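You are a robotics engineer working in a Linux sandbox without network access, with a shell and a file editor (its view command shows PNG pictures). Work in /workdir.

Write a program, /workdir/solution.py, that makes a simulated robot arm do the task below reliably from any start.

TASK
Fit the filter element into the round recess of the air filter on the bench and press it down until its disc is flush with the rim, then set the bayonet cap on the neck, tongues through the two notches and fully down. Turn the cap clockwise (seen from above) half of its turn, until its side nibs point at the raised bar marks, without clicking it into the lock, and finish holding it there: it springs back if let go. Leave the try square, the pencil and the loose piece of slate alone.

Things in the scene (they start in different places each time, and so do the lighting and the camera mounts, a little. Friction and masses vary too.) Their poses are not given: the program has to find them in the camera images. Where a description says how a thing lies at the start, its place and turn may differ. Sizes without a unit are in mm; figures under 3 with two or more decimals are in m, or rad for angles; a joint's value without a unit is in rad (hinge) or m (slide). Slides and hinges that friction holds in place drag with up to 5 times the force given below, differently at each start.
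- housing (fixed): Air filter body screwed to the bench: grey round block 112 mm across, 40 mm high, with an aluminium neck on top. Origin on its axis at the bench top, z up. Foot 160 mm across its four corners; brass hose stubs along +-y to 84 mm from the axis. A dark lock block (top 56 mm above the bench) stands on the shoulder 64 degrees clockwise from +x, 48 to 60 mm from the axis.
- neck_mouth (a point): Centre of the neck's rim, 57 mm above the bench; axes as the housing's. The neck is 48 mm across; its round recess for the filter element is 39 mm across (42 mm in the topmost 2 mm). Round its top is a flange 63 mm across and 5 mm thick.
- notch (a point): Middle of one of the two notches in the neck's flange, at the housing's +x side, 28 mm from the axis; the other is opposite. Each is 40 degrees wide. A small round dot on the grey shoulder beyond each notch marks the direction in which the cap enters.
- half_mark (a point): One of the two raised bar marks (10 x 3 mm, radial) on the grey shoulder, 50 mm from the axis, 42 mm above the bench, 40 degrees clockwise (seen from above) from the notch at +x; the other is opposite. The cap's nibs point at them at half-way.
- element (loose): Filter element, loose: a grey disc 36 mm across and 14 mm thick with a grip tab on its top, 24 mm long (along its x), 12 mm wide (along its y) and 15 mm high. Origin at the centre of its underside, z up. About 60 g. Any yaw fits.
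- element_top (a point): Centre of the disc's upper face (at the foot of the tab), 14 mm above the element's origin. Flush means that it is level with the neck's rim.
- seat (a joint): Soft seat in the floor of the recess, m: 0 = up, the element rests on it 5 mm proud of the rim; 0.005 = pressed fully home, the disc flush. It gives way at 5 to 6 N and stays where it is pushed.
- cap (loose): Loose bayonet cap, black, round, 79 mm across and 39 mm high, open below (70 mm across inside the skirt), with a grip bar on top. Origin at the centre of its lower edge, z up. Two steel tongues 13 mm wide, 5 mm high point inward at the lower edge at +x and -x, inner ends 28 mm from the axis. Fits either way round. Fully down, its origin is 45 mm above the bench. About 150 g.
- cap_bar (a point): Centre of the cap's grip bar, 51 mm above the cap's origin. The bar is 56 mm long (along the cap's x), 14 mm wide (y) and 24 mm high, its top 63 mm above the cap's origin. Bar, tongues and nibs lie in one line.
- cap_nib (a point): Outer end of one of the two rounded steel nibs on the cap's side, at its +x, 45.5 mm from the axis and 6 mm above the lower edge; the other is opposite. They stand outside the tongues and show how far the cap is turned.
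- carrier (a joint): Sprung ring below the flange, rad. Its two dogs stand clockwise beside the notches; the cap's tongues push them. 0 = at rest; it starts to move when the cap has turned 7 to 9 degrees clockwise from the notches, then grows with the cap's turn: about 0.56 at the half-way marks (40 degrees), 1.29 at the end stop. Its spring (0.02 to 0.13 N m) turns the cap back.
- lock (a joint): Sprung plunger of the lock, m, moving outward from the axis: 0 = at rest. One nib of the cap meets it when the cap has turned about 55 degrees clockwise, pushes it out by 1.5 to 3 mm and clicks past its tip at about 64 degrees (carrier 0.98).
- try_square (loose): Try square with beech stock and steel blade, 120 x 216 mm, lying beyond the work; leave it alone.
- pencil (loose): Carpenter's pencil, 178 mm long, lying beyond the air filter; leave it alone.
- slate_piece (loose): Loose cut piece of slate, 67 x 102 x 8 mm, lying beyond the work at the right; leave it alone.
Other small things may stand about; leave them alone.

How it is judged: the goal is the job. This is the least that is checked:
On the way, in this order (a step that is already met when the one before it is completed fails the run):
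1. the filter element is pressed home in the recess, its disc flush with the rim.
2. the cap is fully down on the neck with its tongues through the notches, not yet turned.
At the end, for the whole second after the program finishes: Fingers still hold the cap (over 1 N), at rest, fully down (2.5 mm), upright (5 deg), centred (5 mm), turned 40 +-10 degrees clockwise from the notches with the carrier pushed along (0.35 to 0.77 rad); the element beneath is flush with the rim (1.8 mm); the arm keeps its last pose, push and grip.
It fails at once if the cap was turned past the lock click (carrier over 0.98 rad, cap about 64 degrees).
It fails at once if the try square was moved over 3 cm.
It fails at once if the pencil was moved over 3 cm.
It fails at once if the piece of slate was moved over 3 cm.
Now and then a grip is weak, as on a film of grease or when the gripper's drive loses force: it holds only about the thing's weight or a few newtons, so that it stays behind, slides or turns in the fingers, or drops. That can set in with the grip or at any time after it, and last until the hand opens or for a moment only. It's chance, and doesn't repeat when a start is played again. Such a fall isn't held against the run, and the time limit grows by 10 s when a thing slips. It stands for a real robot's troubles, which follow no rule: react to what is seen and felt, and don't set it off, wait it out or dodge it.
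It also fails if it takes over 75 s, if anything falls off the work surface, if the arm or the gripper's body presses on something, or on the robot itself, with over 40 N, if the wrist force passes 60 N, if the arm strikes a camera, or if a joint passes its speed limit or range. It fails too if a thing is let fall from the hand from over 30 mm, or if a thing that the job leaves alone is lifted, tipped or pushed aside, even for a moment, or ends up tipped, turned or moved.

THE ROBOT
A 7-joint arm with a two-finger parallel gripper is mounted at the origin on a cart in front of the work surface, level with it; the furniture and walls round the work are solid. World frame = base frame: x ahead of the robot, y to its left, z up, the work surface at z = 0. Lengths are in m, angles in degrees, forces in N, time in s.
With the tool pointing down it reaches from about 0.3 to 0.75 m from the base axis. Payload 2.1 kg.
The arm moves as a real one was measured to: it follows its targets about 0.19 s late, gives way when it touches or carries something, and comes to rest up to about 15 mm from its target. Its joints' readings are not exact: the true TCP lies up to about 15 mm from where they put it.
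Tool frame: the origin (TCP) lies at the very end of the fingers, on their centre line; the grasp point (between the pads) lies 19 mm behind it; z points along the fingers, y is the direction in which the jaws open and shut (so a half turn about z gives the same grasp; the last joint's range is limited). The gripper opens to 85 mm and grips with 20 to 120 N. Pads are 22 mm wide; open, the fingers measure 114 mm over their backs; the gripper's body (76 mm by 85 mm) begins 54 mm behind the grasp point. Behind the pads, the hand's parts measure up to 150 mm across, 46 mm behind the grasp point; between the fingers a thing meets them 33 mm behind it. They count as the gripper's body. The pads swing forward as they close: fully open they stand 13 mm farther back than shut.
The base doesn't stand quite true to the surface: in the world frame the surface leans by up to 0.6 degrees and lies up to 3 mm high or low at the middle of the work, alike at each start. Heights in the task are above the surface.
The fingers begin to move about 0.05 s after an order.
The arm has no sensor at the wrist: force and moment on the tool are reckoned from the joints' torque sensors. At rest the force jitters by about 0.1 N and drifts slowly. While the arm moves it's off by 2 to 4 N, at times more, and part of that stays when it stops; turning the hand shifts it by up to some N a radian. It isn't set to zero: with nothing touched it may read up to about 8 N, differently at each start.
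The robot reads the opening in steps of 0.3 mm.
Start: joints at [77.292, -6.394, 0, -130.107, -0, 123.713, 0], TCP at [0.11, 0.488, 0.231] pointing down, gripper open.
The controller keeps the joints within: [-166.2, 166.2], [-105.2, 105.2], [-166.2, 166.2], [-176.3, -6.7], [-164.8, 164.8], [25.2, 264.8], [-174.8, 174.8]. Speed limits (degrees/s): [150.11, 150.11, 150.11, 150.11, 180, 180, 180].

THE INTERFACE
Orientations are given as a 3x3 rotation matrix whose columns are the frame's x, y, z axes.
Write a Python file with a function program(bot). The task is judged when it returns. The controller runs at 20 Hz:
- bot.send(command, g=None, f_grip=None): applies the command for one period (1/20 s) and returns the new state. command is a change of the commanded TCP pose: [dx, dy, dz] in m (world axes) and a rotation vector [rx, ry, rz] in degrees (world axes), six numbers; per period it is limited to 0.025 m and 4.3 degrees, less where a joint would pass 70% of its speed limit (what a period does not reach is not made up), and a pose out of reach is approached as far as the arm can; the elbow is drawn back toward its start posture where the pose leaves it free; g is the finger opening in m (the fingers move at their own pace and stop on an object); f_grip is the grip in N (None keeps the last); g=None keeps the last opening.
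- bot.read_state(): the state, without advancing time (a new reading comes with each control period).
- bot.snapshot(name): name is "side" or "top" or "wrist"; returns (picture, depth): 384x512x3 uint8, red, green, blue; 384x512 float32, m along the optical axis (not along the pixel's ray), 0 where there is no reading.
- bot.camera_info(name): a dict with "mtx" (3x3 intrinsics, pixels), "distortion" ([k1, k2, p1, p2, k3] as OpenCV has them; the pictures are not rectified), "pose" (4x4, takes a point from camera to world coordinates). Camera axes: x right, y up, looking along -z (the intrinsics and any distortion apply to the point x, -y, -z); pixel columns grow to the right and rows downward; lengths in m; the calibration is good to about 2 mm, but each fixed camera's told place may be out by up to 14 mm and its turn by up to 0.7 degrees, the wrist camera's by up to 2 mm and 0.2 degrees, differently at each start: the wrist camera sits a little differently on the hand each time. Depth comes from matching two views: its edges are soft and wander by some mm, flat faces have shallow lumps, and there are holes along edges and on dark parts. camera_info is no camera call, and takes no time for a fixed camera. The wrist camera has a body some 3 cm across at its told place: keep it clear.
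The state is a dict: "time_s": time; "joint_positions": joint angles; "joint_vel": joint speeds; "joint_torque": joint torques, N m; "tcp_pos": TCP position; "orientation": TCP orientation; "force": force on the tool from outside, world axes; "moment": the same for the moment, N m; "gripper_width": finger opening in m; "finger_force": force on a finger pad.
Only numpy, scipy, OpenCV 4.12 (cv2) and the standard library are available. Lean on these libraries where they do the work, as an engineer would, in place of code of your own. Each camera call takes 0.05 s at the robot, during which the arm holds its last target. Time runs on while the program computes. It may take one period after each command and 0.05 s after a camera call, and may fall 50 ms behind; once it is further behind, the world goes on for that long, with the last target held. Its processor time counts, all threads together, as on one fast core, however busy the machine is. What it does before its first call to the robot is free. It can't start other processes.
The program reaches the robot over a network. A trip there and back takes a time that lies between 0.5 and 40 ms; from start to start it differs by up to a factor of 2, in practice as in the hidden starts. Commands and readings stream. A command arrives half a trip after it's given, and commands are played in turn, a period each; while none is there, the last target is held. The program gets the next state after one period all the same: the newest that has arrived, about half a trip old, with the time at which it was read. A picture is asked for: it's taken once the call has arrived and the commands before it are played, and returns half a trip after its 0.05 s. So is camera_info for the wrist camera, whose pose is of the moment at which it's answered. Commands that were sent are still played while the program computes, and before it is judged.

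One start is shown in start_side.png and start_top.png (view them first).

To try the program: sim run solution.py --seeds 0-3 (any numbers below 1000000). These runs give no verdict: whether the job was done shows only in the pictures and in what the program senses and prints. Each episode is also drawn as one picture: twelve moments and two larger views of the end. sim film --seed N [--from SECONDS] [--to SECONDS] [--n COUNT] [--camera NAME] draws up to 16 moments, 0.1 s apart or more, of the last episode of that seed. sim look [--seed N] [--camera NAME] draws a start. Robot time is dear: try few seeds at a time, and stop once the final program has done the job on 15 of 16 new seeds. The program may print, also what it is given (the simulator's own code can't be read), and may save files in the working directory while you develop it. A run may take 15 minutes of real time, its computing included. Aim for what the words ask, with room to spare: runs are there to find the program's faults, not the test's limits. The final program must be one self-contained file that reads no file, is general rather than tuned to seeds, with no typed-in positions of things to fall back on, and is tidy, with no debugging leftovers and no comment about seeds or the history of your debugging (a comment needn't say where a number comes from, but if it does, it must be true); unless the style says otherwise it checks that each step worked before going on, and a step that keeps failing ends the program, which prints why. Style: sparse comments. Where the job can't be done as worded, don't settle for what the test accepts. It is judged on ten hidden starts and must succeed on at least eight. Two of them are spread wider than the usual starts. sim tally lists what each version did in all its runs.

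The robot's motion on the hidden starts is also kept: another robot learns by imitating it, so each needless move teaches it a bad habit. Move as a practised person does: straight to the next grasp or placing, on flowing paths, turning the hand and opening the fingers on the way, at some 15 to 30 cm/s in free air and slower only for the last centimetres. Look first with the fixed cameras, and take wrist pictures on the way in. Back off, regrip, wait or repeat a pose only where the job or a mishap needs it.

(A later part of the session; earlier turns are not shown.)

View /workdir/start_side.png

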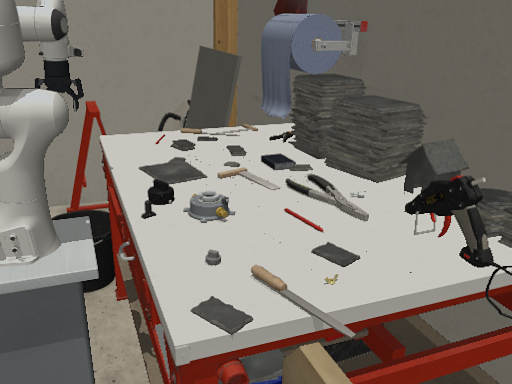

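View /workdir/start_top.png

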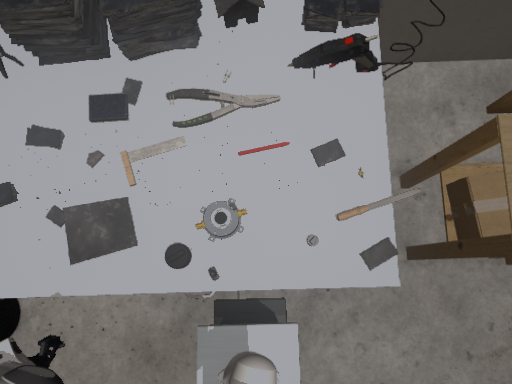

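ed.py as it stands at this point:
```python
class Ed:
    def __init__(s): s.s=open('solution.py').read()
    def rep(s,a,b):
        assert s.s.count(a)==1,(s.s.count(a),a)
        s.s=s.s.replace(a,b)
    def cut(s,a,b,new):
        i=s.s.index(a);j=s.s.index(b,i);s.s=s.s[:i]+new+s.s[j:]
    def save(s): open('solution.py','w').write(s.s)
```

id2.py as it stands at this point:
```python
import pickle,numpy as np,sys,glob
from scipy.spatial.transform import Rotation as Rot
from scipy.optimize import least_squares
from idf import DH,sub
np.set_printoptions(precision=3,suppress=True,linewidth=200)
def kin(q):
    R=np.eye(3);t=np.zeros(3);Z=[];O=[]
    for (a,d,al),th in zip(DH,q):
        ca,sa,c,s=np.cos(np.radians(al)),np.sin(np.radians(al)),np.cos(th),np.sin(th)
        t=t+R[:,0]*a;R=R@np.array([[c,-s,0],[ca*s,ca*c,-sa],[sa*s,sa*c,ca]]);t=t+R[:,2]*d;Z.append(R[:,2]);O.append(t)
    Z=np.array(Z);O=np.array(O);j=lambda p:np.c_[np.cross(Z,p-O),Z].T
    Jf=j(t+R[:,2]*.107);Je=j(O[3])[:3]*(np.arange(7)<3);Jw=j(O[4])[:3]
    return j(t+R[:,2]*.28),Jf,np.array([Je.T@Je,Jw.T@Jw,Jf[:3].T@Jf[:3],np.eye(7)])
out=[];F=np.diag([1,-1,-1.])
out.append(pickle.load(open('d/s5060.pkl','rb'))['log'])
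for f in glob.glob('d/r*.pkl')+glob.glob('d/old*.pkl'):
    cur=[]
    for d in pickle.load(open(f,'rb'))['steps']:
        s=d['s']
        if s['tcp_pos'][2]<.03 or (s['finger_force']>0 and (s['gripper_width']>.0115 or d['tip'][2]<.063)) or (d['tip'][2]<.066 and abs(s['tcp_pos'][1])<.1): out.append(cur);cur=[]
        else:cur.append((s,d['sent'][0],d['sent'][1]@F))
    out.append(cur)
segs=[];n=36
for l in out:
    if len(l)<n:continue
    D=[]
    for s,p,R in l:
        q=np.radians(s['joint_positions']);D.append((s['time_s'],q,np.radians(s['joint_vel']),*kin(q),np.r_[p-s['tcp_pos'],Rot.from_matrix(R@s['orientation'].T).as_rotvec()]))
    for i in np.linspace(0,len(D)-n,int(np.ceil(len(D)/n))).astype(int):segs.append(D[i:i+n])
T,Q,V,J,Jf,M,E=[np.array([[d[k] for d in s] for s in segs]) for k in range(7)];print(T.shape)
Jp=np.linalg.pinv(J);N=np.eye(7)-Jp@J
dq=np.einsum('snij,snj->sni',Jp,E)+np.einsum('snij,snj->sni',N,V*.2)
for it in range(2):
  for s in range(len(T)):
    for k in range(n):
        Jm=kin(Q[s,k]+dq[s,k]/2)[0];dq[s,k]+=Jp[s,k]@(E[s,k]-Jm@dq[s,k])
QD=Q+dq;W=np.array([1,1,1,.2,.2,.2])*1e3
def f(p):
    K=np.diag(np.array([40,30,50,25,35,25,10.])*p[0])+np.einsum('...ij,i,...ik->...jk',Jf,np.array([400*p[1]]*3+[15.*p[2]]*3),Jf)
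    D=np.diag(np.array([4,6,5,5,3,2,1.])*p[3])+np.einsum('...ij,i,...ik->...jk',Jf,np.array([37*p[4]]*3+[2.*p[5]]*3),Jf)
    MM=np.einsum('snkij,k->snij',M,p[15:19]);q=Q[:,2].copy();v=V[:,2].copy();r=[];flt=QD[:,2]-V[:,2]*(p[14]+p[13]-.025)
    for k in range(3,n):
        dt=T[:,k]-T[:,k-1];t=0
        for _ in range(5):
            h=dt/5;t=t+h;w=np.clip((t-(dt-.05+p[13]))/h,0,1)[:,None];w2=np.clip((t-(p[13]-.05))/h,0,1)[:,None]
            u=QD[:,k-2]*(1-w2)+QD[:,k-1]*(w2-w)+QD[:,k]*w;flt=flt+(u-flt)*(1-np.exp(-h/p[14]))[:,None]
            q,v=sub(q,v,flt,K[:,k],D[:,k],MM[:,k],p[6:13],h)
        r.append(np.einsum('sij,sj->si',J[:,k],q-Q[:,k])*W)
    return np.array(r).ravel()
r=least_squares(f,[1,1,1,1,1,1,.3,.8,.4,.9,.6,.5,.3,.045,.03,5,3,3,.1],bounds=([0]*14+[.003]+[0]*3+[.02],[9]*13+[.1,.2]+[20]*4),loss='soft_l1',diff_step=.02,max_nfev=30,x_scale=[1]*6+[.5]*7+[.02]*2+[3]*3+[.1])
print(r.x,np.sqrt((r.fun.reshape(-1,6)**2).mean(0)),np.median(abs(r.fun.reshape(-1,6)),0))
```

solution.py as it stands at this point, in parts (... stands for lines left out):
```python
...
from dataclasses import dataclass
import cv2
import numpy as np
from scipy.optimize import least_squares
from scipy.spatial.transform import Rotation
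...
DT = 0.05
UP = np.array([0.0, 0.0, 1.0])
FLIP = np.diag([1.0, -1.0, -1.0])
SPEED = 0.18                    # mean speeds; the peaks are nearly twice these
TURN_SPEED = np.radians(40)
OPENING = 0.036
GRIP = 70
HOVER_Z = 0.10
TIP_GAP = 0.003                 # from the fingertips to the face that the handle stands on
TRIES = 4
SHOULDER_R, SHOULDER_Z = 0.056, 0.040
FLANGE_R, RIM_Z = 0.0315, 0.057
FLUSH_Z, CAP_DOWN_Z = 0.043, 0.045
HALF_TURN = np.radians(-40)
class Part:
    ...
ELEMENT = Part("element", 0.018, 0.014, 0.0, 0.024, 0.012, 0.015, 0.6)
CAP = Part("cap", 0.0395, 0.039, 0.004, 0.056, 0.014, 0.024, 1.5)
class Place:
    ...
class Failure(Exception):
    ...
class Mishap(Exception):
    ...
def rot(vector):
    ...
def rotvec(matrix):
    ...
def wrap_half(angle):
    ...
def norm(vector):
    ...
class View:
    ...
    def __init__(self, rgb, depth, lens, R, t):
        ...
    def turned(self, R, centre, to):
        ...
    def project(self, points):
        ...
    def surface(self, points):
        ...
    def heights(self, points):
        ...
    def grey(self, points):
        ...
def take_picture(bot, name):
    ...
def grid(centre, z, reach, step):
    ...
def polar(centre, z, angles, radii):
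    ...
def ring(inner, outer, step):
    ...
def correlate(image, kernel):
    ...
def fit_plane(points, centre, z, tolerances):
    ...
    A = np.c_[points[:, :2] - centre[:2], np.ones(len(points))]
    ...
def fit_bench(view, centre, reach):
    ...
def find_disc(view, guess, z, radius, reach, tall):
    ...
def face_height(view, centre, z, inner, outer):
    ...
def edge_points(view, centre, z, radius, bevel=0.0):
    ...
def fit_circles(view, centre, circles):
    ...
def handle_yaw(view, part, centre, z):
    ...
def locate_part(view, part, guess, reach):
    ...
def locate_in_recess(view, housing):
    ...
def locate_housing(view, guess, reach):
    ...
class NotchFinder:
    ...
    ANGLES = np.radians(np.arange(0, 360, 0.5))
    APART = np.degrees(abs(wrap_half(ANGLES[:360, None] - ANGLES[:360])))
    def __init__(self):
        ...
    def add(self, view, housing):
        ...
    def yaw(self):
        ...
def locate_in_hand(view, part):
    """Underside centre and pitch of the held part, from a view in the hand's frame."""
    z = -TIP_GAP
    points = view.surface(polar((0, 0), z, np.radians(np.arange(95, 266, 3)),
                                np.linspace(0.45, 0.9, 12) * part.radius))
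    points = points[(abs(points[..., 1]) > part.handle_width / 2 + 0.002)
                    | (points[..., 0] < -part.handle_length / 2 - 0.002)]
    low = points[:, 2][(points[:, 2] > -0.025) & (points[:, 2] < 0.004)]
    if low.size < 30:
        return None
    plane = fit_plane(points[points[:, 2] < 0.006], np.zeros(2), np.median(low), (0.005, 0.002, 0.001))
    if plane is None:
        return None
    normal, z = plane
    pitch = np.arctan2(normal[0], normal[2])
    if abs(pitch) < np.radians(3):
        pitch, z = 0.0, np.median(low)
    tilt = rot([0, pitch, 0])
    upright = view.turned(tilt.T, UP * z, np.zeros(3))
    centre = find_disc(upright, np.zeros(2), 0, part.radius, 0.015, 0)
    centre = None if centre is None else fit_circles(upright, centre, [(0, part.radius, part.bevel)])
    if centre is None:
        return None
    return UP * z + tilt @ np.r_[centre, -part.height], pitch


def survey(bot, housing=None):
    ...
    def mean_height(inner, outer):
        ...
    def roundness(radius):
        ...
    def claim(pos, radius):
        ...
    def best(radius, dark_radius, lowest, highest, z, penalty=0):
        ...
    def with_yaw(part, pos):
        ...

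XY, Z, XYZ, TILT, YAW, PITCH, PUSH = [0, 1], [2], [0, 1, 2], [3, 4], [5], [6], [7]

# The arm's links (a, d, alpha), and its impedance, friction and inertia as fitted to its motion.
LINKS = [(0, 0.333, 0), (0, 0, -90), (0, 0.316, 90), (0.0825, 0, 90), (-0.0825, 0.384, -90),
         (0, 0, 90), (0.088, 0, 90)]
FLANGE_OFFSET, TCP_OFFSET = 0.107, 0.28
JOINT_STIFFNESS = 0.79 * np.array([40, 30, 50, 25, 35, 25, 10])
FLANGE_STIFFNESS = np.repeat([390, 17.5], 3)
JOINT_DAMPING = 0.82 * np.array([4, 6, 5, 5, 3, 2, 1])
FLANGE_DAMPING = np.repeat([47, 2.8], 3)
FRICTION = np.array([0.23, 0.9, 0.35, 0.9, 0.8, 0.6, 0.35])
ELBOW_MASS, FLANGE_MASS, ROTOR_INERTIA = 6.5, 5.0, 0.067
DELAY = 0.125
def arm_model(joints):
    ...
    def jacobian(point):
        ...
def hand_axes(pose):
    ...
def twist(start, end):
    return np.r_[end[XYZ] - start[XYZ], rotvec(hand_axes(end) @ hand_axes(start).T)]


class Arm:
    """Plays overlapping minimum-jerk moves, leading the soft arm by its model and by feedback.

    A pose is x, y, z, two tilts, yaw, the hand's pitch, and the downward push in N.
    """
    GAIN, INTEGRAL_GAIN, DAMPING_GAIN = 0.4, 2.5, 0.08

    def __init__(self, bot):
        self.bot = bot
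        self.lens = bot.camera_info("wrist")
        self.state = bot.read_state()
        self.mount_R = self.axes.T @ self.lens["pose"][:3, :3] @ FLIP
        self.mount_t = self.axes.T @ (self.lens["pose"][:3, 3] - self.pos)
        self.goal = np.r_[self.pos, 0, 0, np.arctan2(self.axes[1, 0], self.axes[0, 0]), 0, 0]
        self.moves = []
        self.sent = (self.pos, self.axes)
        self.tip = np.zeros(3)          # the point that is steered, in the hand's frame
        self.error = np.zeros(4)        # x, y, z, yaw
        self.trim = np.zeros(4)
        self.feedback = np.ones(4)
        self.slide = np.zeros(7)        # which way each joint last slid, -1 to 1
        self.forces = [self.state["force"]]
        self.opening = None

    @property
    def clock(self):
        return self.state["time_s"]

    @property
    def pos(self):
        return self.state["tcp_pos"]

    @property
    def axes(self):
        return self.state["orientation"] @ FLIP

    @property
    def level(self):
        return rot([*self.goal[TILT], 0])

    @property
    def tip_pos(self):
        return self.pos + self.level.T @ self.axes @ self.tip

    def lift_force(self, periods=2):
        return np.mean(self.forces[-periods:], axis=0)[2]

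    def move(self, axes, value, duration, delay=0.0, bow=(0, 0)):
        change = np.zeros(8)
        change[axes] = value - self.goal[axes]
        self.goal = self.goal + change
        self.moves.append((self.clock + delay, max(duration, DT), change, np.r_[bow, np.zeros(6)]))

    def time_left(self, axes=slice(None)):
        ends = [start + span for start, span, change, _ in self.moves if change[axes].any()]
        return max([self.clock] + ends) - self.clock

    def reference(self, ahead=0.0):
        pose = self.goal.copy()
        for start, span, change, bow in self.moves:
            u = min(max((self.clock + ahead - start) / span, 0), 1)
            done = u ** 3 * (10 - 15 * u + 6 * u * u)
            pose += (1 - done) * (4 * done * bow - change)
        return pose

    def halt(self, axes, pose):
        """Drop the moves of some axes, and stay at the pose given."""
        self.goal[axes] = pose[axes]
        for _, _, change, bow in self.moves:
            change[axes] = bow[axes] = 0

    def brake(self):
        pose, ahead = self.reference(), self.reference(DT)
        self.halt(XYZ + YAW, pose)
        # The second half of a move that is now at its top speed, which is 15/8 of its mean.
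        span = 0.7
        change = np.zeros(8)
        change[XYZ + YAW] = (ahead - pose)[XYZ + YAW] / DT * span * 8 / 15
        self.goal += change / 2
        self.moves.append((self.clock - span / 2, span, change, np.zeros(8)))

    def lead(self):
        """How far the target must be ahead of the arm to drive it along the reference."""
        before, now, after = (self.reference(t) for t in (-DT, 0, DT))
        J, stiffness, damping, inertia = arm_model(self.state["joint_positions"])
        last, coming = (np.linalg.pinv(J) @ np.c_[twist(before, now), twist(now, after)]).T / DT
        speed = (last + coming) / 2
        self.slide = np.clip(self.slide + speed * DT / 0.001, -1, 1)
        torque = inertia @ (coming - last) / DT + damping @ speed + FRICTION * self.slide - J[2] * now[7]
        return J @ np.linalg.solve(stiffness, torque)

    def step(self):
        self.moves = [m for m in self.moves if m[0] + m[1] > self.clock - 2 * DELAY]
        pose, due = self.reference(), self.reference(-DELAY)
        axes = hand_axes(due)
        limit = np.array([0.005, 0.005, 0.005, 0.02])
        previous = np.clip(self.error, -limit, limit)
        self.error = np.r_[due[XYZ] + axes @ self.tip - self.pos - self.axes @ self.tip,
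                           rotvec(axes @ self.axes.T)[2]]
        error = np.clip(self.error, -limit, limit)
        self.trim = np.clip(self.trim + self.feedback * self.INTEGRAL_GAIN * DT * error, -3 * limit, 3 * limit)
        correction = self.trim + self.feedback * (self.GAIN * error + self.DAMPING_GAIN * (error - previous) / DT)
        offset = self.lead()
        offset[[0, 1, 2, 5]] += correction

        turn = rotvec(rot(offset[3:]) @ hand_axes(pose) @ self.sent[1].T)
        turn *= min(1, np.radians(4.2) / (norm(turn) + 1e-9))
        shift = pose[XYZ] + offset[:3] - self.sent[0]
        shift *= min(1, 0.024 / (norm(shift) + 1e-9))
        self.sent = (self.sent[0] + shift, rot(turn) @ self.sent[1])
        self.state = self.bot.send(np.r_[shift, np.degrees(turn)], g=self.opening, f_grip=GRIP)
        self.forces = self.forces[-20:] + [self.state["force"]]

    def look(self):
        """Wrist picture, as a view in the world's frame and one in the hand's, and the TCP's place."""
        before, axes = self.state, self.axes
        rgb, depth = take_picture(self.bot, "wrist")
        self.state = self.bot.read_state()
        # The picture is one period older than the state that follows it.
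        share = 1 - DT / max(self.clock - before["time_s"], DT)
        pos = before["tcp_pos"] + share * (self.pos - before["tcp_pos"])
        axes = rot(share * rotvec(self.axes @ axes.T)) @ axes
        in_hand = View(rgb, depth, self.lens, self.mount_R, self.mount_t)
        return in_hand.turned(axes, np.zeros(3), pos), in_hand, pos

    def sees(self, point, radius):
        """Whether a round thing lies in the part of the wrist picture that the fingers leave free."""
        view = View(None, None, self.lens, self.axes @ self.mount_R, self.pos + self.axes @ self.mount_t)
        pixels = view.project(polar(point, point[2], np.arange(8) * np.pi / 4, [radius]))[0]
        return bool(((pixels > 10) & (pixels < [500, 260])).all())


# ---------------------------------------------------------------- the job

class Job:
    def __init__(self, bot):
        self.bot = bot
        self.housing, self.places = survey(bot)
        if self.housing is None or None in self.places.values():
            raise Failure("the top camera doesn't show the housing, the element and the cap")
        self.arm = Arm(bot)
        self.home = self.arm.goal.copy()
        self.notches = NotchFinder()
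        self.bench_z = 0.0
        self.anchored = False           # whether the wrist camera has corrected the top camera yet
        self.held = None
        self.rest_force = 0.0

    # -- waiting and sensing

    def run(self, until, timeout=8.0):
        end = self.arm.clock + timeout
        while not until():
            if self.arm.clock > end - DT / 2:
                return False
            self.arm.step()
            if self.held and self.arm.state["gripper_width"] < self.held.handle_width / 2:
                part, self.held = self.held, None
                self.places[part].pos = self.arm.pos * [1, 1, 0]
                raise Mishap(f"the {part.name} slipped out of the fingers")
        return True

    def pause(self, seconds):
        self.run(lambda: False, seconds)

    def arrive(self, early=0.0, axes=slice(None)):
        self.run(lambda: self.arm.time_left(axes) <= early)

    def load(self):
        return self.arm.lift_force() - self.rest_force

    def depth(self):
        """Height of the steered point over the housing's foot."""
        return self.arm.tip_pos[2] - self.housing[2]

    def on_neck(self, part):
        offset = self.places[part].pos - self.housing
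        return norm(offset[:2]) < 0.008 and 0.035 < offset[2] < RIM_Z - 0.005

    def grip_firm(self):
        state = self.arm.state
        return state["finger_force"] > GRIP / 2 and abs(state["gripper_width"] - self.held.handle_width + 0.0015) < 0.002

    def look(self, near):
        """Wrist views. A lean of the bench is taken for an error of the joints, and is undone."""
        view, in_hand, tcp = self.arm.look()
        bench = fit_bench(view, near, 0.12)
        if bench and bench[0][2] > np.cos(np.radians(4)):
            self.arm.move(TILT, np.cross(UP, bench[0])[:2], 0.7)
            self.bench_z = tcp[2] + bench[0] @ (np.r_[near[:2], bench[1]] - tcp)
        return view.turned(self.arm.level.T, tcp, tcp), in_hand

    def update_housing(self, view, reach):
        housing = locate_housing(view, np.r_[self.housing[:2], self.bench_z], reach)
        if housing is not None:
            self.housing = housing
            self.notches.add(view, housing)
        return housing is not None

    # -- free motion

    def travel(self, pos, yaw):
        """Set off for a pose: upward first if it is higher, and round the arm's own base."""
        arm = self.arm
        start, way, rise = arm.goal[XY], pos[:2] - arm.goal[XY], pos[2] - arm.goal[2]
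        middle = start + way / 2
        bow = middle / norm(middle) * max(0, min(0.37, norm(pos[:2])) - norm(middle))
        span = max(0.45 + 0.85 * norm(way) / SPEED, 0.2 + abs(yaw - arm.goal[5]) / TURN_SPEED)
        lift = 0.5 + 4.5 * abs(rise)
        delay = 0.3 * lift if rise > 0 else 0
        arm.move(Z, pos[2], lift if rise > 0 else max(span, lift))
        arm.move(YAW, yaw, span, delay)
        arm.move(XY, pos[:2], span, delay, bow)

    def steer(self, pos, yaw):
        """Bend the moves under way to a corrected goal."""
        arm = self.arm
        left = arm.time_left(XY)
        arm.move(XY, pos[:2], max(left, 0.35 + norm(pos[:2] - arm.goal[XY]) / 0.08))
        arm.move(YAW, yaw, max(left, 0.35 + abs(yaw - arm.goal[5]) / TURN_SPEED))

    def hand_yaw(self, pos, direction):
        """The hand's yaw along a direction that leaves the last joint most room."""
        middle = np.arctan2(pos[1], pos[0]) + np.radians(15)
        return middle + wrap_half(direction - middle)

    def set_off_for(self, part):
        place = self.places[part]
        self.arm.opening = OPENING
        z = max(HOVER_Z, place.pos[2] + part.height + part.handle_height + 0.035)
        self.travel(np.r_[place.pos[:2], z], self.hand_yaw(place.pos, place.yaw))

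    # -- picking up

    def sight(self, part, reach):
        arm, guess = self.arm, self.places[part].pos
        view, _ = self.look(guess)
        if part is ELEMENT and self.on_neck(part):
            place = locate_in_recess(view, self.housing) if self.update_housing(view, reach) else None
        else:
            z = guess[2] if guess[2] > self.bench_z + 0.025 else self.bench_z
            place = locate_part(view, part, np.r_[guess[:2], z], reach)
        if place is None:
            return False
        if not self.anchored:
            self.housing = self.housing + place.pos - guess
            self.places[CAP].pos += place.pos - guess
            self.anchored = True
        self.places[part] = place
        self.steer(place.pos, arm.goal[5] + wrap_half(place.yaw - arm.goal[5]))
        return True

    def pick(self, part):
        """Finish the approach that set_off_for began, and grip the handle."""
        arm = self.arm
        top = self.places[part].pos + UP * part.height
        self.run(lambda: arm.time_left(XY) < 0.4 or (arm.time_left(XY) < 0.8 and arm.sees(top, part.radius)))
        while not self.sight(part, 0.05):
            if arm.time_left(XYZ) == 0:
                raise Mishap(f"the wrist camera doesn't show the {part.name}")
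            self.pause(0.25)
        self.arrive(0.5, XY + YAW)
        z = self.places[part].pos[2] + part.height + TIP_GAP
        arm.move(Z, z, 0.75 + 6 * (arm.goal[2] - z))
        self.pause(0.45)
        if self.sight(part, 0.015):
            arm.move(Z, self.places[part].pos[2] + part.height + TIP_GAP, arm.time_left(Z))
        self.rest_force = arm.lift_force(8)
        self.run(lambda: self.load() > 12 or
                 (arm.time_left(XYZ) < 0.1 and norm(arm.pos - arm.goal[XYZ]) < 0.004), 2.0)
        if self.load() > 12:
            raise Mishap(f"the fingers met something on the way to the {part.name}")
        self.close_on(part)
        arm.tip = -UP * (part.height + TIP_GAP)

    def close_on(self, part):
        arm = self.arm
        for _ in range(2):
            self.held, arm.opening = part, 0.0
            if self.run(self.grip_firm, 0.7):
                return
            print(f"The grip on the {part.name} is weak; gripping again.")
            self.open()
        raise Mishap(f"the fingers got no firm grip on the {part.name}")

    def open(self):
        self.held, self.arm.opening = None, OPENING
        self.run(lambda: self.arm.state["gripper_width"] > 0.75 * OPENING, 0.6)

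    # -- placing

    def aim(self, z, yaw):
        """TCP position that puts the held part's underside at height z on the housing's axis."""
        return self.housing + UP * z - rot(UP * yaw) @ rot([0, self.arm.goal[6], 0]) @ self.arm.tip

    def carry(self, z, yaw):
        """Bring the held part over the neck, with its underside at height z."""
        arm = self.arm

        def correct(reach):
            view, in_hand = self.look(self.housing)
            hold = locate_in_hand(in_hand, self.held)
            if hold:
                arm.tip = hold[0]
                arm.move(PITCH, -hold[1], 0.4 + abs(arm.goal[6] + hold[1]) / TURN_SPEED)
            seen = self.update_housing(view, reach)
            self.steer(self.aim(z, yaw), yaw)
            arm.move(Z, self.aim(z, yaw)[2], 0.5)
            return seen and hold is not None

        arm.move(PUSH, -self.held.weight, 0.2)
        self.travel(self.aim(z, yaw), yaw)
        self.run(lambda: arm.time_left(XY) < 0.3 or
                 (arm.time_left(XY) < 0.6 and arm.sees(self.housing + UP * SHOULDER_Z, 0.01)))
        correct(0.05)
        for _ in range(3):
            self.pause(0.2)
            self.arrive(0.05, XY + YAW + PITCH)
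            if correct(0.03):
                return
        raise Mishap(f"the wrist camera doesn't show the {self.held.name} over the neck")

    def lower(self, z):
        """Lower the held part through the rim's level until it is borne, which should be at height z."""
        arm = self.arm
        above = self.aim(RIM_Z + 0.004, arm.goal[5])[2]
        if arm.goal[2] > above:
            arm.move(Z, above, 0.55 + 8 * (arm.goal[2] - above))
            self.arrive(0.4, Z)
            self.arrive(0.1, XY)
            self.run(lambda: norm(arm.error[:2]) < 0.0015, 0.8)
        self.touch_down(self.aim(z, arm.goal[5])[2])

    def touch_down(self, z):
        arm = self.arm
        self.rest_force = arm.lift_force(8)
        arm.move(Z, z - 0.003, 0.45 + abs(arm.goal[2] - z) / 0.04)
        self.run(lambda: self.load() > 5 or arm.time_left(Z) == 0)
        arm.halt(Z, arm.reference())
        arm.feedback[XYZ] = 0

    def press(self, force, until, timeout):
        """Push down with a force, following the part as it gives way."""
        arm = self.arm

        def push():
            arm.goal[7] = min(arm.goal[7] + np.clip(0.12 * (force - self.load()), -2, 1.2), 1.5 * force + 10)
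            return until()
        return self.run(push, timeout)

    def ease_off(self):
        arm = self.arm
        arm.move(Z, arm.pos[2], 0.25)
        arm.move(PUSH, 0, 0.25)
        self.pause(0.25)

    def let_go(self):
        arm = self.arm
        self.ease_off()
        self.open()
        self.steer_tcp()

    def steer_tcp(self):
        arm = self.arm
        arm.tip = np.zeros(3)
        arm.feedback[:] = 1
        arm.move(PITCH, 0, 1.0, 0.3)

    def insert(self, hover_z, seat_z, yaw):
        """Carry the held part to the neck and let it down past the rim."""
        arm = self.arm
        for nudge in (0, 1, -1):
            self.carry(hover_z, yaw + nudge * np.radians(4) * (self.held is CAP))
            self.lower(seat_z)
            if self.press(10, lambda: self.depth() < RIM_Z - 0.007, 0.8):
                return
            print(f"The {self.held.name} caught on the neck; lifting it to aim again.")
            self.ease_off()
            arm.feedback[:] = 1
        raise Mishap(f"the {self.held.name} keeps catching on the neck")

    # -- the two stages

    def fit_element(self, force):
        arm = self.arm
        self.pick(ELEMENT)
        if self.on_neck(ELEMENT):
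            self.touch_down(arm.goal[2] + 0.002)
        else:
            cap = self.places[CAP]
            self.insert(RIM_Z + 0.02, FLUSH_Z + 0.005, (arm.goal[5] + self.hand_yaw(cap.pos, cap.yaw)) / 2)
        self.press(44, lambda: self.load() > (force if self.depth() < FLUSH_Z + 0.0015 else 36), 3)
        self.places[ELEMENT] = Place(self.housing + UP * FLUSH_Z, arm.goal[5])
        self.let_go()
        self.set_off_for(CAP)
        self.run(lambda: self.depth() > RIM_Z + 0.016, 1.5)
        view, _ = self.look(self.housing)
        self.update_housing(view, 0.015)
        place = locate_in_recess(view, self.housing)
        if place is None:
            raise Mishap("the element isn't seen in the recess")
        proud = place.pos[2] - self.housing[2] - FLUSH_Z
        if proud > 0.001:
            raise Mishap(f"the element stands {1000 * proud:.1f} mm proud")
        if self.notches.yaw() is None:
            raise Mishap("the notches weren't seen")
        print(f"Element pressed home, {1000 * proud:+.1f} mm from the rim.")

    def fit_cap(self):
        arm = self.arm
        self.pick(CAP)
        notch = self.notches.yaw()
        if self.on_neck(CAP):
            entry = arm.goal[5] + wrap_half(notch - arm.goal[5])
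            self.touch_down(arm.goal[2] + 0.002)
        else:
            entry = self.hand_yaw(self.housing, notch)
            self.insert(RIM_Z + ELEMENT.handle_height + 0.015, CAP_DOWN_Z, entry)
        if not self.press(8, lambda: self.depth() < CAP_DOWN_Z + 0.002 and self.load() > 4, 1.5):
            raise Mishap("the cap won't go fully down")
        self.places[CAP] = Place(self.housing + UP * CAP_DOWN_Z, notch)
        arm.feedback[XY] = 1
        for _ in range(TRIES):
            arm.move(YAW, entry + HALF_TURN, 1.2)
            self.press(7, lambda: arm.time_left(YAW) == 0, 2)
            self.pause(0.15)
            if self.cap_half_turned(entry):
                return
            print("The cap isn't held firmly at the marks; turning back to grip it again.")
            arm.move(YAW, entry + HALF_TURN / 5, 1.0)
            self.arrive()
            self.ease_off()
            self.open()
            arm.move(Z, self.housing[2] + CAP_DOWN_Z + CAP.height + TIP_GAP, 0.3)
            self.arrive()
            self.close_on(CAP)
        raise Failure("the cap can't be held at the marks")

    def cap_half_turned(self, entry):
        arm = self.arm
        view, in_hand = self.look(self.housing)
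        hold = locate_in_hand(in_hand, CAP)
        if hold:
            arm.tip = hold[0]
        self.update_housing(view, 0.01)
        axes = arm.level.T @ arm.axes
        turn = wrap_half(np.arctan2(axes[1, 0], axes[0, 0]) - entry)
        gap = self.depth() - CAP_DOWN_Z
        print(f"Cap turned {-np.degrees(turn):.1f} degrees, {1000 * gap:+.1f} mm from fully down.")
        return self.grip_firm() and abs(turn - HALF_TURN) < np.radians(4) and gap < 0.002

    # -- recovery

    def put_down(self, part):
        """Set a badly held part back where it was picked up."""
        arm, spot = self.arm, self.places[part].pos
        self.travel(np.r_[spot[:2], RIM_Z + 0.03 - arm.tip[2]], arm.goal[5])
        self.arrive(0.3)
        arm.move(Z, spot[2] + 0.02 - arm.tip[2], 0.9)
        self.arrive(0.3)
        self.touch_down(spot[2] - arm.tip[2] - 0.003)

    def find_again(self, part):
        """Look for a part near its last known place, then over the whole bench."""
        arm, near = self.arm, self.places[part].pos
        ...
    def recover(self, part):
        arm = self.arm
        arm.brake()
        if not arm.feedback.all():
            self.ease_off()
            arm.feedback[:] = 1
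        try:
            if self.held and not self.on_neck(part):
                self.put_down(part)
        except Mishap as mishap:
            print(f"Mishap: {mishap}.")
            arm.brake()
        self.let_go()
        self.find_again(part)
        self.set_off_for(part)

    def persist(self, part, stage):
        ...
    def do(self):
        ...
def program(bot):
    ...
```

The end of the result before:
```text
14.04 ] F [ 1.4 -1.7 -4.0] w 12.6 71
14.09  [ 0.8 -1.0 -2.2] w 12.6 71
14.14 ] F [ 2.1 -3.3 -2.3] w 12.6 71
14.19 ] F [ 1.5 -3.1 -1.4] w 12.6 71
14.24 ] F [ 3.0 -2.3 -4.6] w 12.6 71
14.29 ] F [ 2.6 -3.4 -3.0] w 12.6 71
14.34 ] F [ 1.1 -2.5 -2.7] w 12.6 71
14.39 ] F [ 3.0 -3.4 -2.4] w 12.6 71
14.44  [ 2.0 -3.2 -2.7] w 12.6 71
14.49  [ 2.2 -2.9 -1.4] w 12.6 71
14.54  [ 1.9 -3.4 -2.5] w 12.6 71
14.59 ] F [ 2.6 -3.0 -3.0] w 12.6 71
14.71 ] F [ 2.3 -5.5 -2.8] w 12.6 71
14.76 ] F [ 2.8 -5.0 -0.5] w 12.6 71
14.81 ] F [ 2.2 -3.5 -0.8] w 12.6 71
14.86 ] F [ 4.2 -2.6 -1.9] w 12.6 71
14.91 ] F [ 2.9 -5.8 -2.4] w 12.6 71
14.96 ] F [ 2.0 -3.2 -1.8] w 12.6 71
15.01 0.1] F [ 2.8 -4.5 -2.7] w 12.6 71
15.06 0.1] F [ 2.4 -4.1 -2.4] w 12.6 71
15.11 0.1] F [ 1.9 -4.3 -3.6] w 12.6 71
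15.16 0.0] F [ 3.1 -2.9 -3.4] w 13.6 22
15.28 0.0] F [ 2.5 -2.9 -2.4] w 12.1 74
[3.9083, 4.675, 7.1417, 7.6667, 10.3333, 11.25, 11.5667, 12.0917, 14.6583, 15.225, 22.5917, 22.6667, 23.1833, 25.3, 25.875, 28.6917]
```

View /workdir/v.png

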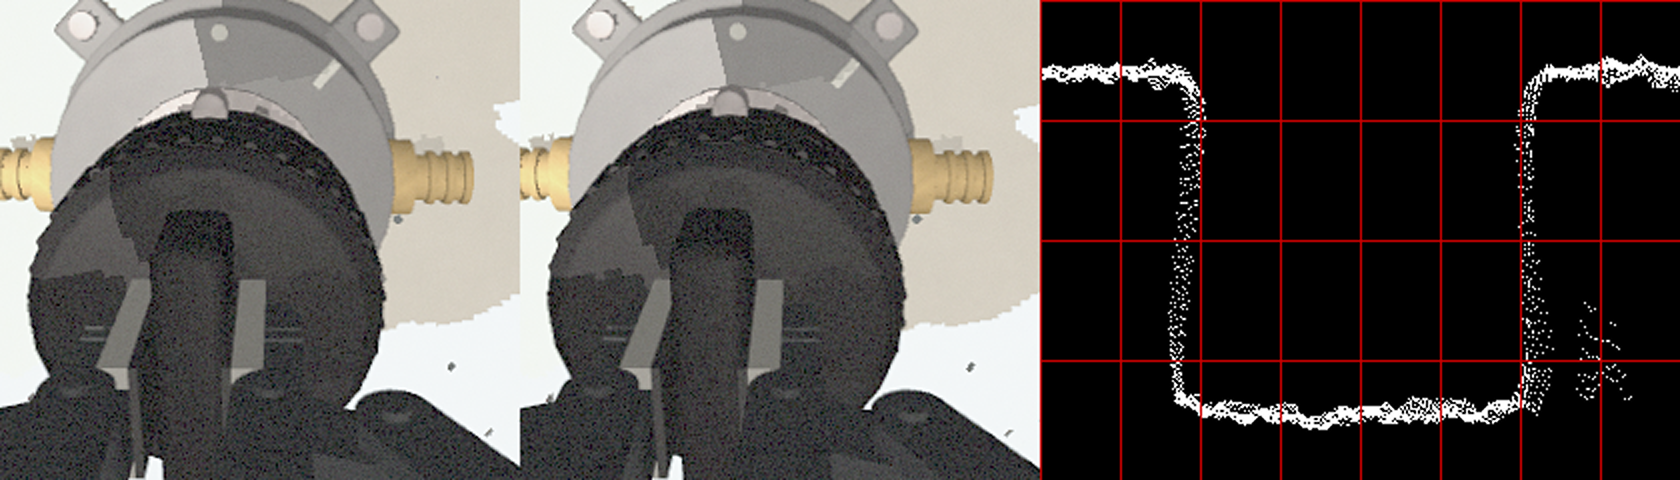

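```bash
cd /workdir; sed -i 's/r=least_squares(f,\[1,1,1,1,1,1,.3,.8,.4,.9,.6,.5,.3,.045,.03,5,3,3,.1\],bounds=(\[0\]\*14+\[.003\]+\[0\]\*3+\[.02\],\[9\]\*13+\[.1,.2\]+\[20\]\*4)/p0=np.array([.79,.975,1.17,.82,1.27,1.4,.23,.9,.35,.9,.8,.6,.35,.09,.01,6.5,.1,5,.067]);e=f(p0).reshape(-1,6);print(np.sqrt((e**2).mean(0)),np.median(abs(e),0))\nr=least_squares(lambda p:np.r_[f(p),300*(p[1]-1)],p0,bounds=([0]*14+[.003]+[0]*3+[.02],[9]*13+[.1,.2]+[20]*4)/; s/r.fun.reshape/r.fun[:-1].reshape/g' id2.py; OMP_NUM_THREADS=1 python3 id2.py
```

```text
(46, 36)
[2.481 1.459 1.304 0.57  0.512 0.855] [1.842 0.795 0.681 0.355 0.322 0.488]
[0.802 1.    0.938 0.932 1.261 1.134 0.405 0.917 0.571 0.734 0.786 0.58  0.351 0.1   0.003 4.711 0.388 4.928 0.056] [2.475 0.995 1.028 0.494 0.394 0.536] [2.229 0.575 0.67  0.294 0.261 0.305]
```

```bash
cd /workdir; python3 - <<'E'
from ed import Ed
e=Ed();rep=e.rep
e.cut("JOINT_STIFFNESS =","DELAY =","""JOINT_STIFFNESS = 0.8 * np.array([40, 30, 50, 25, 35, 25, 10])
FLANGE_STIFFNESS = np.repeat([400, 14], 3)
JOINT_DAMPING = 0.93 * np.array([4, 6, 5, 5, 3, 2, 1])
FLANGE_DAMPING = np.repeat([47, 2.3], 3)
FRICTION = np.array([0.38, 0.9, 0.5, 0.75, 0.75, 0.58, 0.35])
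ELBOW_MASS, FLANGE_MASS, ROTOR_INERTIA = 5.2, 5.0, 0.056
""")
e.cut("    z = -TIP_GAP\n","    tilt = rot([0, pitch, 0])",'''    points = view.surface(grid((-part.radius / 2, 0), -TIP_GAP - 0.004, part.radius, 0.0005))
    h = points[..., 2]
    slope = np.hypot(*np.gradient(cv2.blur(h, (3, 3)), 0.0005))
    flat = cv2.erode((slope < 0.7).astype(np.uint8), np.ones((3, 3))) > 0
    inner = np.hypot(points[..., 0], points[..., 1]) < part.radius - part.bevel
    points = points[flat & inner & (h > -0.028) & (h < 0.008)]
    if len(points) < 60:
        return None
    middle = np.median(points, axis=0)
    plane = fit_plane(points, np.zeros(2), middle[2], (0.005, 0.002, 0.001))
    if plane is None:
        return None
    normal, z = plane
    pitch = np.arctan2(normal[0], normal[2])
    if abs(pitch) * part.radius < 0.0018:
        pitch, z = 0.0, middle[2]
''')
rep("        self.held = None\n        self.rest_force","        self.held = None\n        self.faltered = False           # whether the grip has wavered since the hold was last seen\n        self.rest_force")
rep("""            self.arm.step()
            if self.held and""","""            self.arm.step()
            if self.held and not self.grip_firm():
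                self.faltered = True
            if self.held and""")
rep("""    # -- free motion
""","""    def update_hold(self, in_hand):
        \"\"\"Measure where the part sits in the fingers.\"\"\"
        hold = locate_in_hand(in_hand, self.held)
        if hold:
            self.arm.tip, self.pitch = hold
            self.faltered = False
        return hold is not None

    # -- free motion
""")
rep("        self.rest_force = 0.0\n","        self.pitch = 0.0                # of the held part in the fingers\n        self.rest_force = 0.0\n")
rep("""        self.close_on(part)
        arm.tip = -UP * (part.height + TIP_GAP)
""","""        self.close_on(part)
""")
rep("""            if self.run(self.grip_firm, 0.7):
                return
""","""            if self.run(self.grip_firm, 0.7):
                arm.tip, self.pitch = -UP * (part.height + TIP_GAP), 0.0
                return
""")
e.cut("    def carry(self","    def touch_down",'''    def sight_neck(self, z, yaw, reach):
        """Correct the aim by a picture of the held part and the housing. True if both were seen."""
        arm = self.arm
        view, in_hand = self.look(self.housing)
        seen = [self.update_hold(in_hand), self.update_housing(view, reach)]
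        arm.move(PITCH, -self.pitch, 0.4 + abs(arm.goal[6] + self.pitch) / TURN_SPEED)
        self.steer(self.aim(z, yaw), yaw)
        arm.move(Z, self.aim(z, yaw)[2], 0.5)
        return all(seen)

    def carry(self, z, yaw):
        """Bring the held part over the neck, with its underside at height z."""
        arm = self.arm
        arm.move(PUSH, -self.held.weight, 0.2)
        self.travel(self.aim(z, yaw), yaw)
        self.run(lambda: arm.time_left(XY) < 0.3 or
                 (arm.time_left(XY) < 0.6 and arm.sees(self.housing + UP * SHOULDER_Z, 0.01)))
        self.sight_neck(z, yaw, 0.05)
        for _ in range(3):
            self.pause(0.2)
            self.arrive(0.05, XY + YAW + PITCH)
            if self.sight_neck(z, yaw, 0.03):
                return
        raise Mishap(f"the wrist camera doesn't show the {self.held.name} over the neck")

    def lower(self, z):
        """Lower the held part through the rim's level until it is borne, which should be at height z."""
        arm, yaw = self.arm, self.arm.goal[5]
        above = self.aim(RIM_Z + 0.004, yaw)[2]
        arm.move(Z, above, 0.55 + 8 * (arm.goal[2] - above))
        self.arrive(0.4, Z)
        if self.faltered and self.grip_firm():
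            self.sight_neck(RIM_Z + 0.004, yaw, 0.01)
        self.arrive(0.15, XY + PITCH)
        self.run(lambda: norm(arm.error[:2]) < 0.0015, 0.8)
        self.touch_down(self.aim(z, yaw)[2])

''')
e.cut("    def insert(self","    # -- the two stages",'''    def sinks_to(self, z):
        """Press lightly, and tell whether the held part gets down to height z."""
        def down():
            return self.depth() < z + 0.002 and self.load() > 4

        if self.press(9, down, 0.6):
            return True
        self.update_hold(self.look(self.housing)[1])
        return self.press(12, down, 0.7)

    def insert(self, hover_z, seat_z, yaw):
        """Carry the held part to the neck and let it down onto its seat."""
        arm = self.arm
        for nudge in (0, 1, -1):
            self.carry(hover_z, yaw + nudge * np.radians(4) * (self.held is CAP))
            self.lower(seat_z)
            if self.sinks_to(seat_z):
                self.places[self.held] = Place(self.housing + UP * seat_z, arm.goal[5])
                return
            print(f"The {self.held.name} caught on the neck; lifting it to aim again.")
            self.ease_off()
            arm.feedback[:] = 1
        raise Mishap(f"the {self.held.name} keeps catching on the neck")

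''')
e.cut("    def fit_cap(self)","    # -- recovery",'''    def fit_cap(self):
        arm = self.arm
        self.pick(CAP)
        notch = self.notches.yaw()
        if self.on_neck(CAP):
            self.touch_down(arm.goal[2] + 0.002)
        else:
            self.insert(RIM_Z + ELEMENT.handle_height + 0.015, CAP_DOWN_Z, self.hand_yaw(self.housing, notch))
        entry = arm.goal[5] + wrap_half(self.notches.yaw() - arm.goal[5])
        if not self.grip_firm() or arm.tip[2] < -CAP.height - 0.012:
            print("The cap is badly held; gripping it again.")
            self.regrip_cap()
        for _ in range(TRIES):
            if not self.sinks_to(CAP_DOWN_Z):
                raise Mishap("the cap won't go fully down")
            self.turn_cap(entry + HALF_TURN)
            if self.cap_half_turned(entry):
                return
            print("The cap isn't held firmly at the marks; turning back to grip it again.")
            self.turn_cap(entry + HALF_TURN / 5)
            self.regrip_cap()
        raise Failure("the cap can't be held at the marks")

    def turn_cap(self, yaw):
        arm = self.arm
        arm.feedback[XY] = 1
        arm.move(XY, self.aim(CAP_DOWN_Z, yaw)[:2], 1.2)
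        arm.move(YAW, yaw, 1.2)
        self.press(7, lambda: False, 1.2 + DELAY)

    def regrip_cap(self):
        arm = self.arm
        self.let_go(0.4)
        arm.move(XYZ, self.housing + UP * (CAP_DOWN_Z + CAP.height + TIP_GAP), 0.5)
        self.arrive()
        self.close_on(CAP)
        self.touch_down(arm.goal[2] + 0.002)

    def cap_half_turned(self, entry):
        arm = self.arm
        view, in_hand = self.look(self.housing)
        self.update_hold(in_hand)
        self.update_housing(view, 0.01)
        axes = arm.level.T @ arm.axes
        turn = wrap_half(np.arctan2(-axes[0, 1], axes[1, 1]) - entry)
        gap = self.depth() - CAP_DOWN_Z
        if not (self.grip_firm() and abs(turn - HALF_TURN) < np.radians(4) and gap < 0.002):
            return False
        print(f"Holding the cap at {-np.degrees(turn):.1f} degrees, {1000 * gap:+.1f} mm from fully down.")
        return True

''')
e.cut("    def let_go(self)","    def sinks_to",'''    def let_go(self):
        arm = self.arm
        self.ease_off()
        self.open()
        arm.tip = np.zeros(3)
        arm.feedback[:] = 1
        arm.move(PITCH, 0, 0.5 + abs(arm.goal[6]) / TURN_SPEED)

''')
rep("self.let_go(0.4)","self.let_go()")
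rep("        self.places[ELEMENT] = Place(self.housing + UP * FLUSH_Z, arm.goal[5])\n","")
rep("""        notch = self.notches.yaw()
        if self.on_neck(CAP):""","""        if self.on_neck(CAP):""")
rep("""            self.insert(RIM_Z + ELEMENT.handle_height + 0.015, CAP_DOWN_Z, self.hand_yaw(self.housing, notch))""","""            yaw = self.hand_yaw(self.housing, self.notches.yaw())
            self.insert(RIM_Z + ELEMENT.handle_height + 0.015, CAP_DOWN_Z, yaw)""")
e.save()
d=open('dbg_tail.py').read().replace("'load',","'load','update_hold','sight_neck',")
d=d.replace("    if _VERB:","    w=[round(d['s']['time_s'],2) for a,d in zip(_L['steps'],_L['steps'][1:]) if a['s']['finger_force']>60 and d['s']['finger_force']<50];print('grip ends',w)\n    if _VERB:")
open('dbg_tail.py','w').write(d)
E
cat > t4.py <<'E'
import pickle,numpy as np,glob,time
from solution import *
np.set_printoptions(precision=1,suppress=True)
for f in glob.glob('d/r*.pkl'):
    L=pickle.load(open(f,'rb'));T=np.array([d['s']['time_s'] for d in L['steps']])
    for t,rgb,d,lens,R,tt,Rh,th,tcp in L['pics']:
        s=L['steps'][np.searchsorted(T,t)-1]['s']
        if s['finger_force']>10:
            part=CAP if s['gripper_width']>.0115 else ELEMENT;t0=time.process_time()
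            h=locate_in_hand(View(rgb,d,lens,Rh,th),part);print(f,t,part.name,h and (h[0]*1e3,round(h[1],3)),'%.3f'%(time.process_time()-t0))
E
OMP_NUM_THREADS=1 python3 t4.py
```

```text
d/r333143.pkl 6.6333 element (array([ -1.3,   0.4, -17.4]), 0.0) 0.013
d/r333143.pkl 7.2 element (array([ -1.2,   0.4, -17.3]), 0.0) 0.009
d/r333143.pkl 13.2667 cap (array([  0. ,   0.1, -42. ]), 0.0) 0.014
d/r333143.pkl 13.7833 cap (array([  0.1,   0.3, -42. ]), 0.0) 0.013
d/r333143.pkl 16.65 cap (array([  0. ,   0.1, -41.9]), 0.0) 0.013
d/r355743.pkl 5.5667 element (array([ -0.7,  -0.6, -16.8]), 0.0) 0.009
d/r355743.pkl 6.0417 element (array([ -0.6,  -0.6, -16.9]), 0.0) 0.009
d/r355743.pkl 11.9167 cap (array([  2.8,  -0.2, -40.8]), 0.0) 0.012
d/r355743.pkl 12.4 cap (array([  3. ,  -0.1, -40.8]), 0.0) 0.012
d/r355743.pkl 15.225 cap (array([  2.9,  -0.2, -40.8]), 0.0) 0.013
d/r328905.pkl 7.1417 element (array([ -1.1,   0.4, -16.8]), 0.0) 0.009
d/r328905.pkl 7.6667 element (array([ -1.2,   0.2, -16.8]), 0.0) 0.009
d/r328905.pkl 14.6583 cap (array([  2.6,   0.4, -42.1]), 0.0) 0.013
d/r328905.pkl 15.225 cap (array([  2.5,   0.3, -42. ]), 0.0) 0.013
d/r328905.pkl 25.3 cap (array([  2. ,   0.3, -41.7]), 0.0) 0.013
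d/r328905.pkl 25.875 cap (array([  1.8,   0.2, -41.7]), 0.0) 0.013
d/r328905.pkl 28.6917 cap (array([  1.9,   0.2, -41.7]), 0.0) 0.013
d/r351996.pkl 5.55 element (array([ -1.4,  -0.5, -16.9]), 0.0) 0.009
d/r351996.pkl 6.0833 element (array([ -1.7,  -0.2, -16.9]), 0.0) 0.009
d/r351996.pkl 12.8583 cap (array([  2.2,  -0.1, -41.9]), 0.0) 0.013
d/r351996.pkl 13.3917 cap (array([  2.4,  -0.2, -41.9]), 0.0) 0.013
d/r351996.pkl 16.075 cap (array([  2.5,  -0.4, -41.8]), 0.0) 0.013
```

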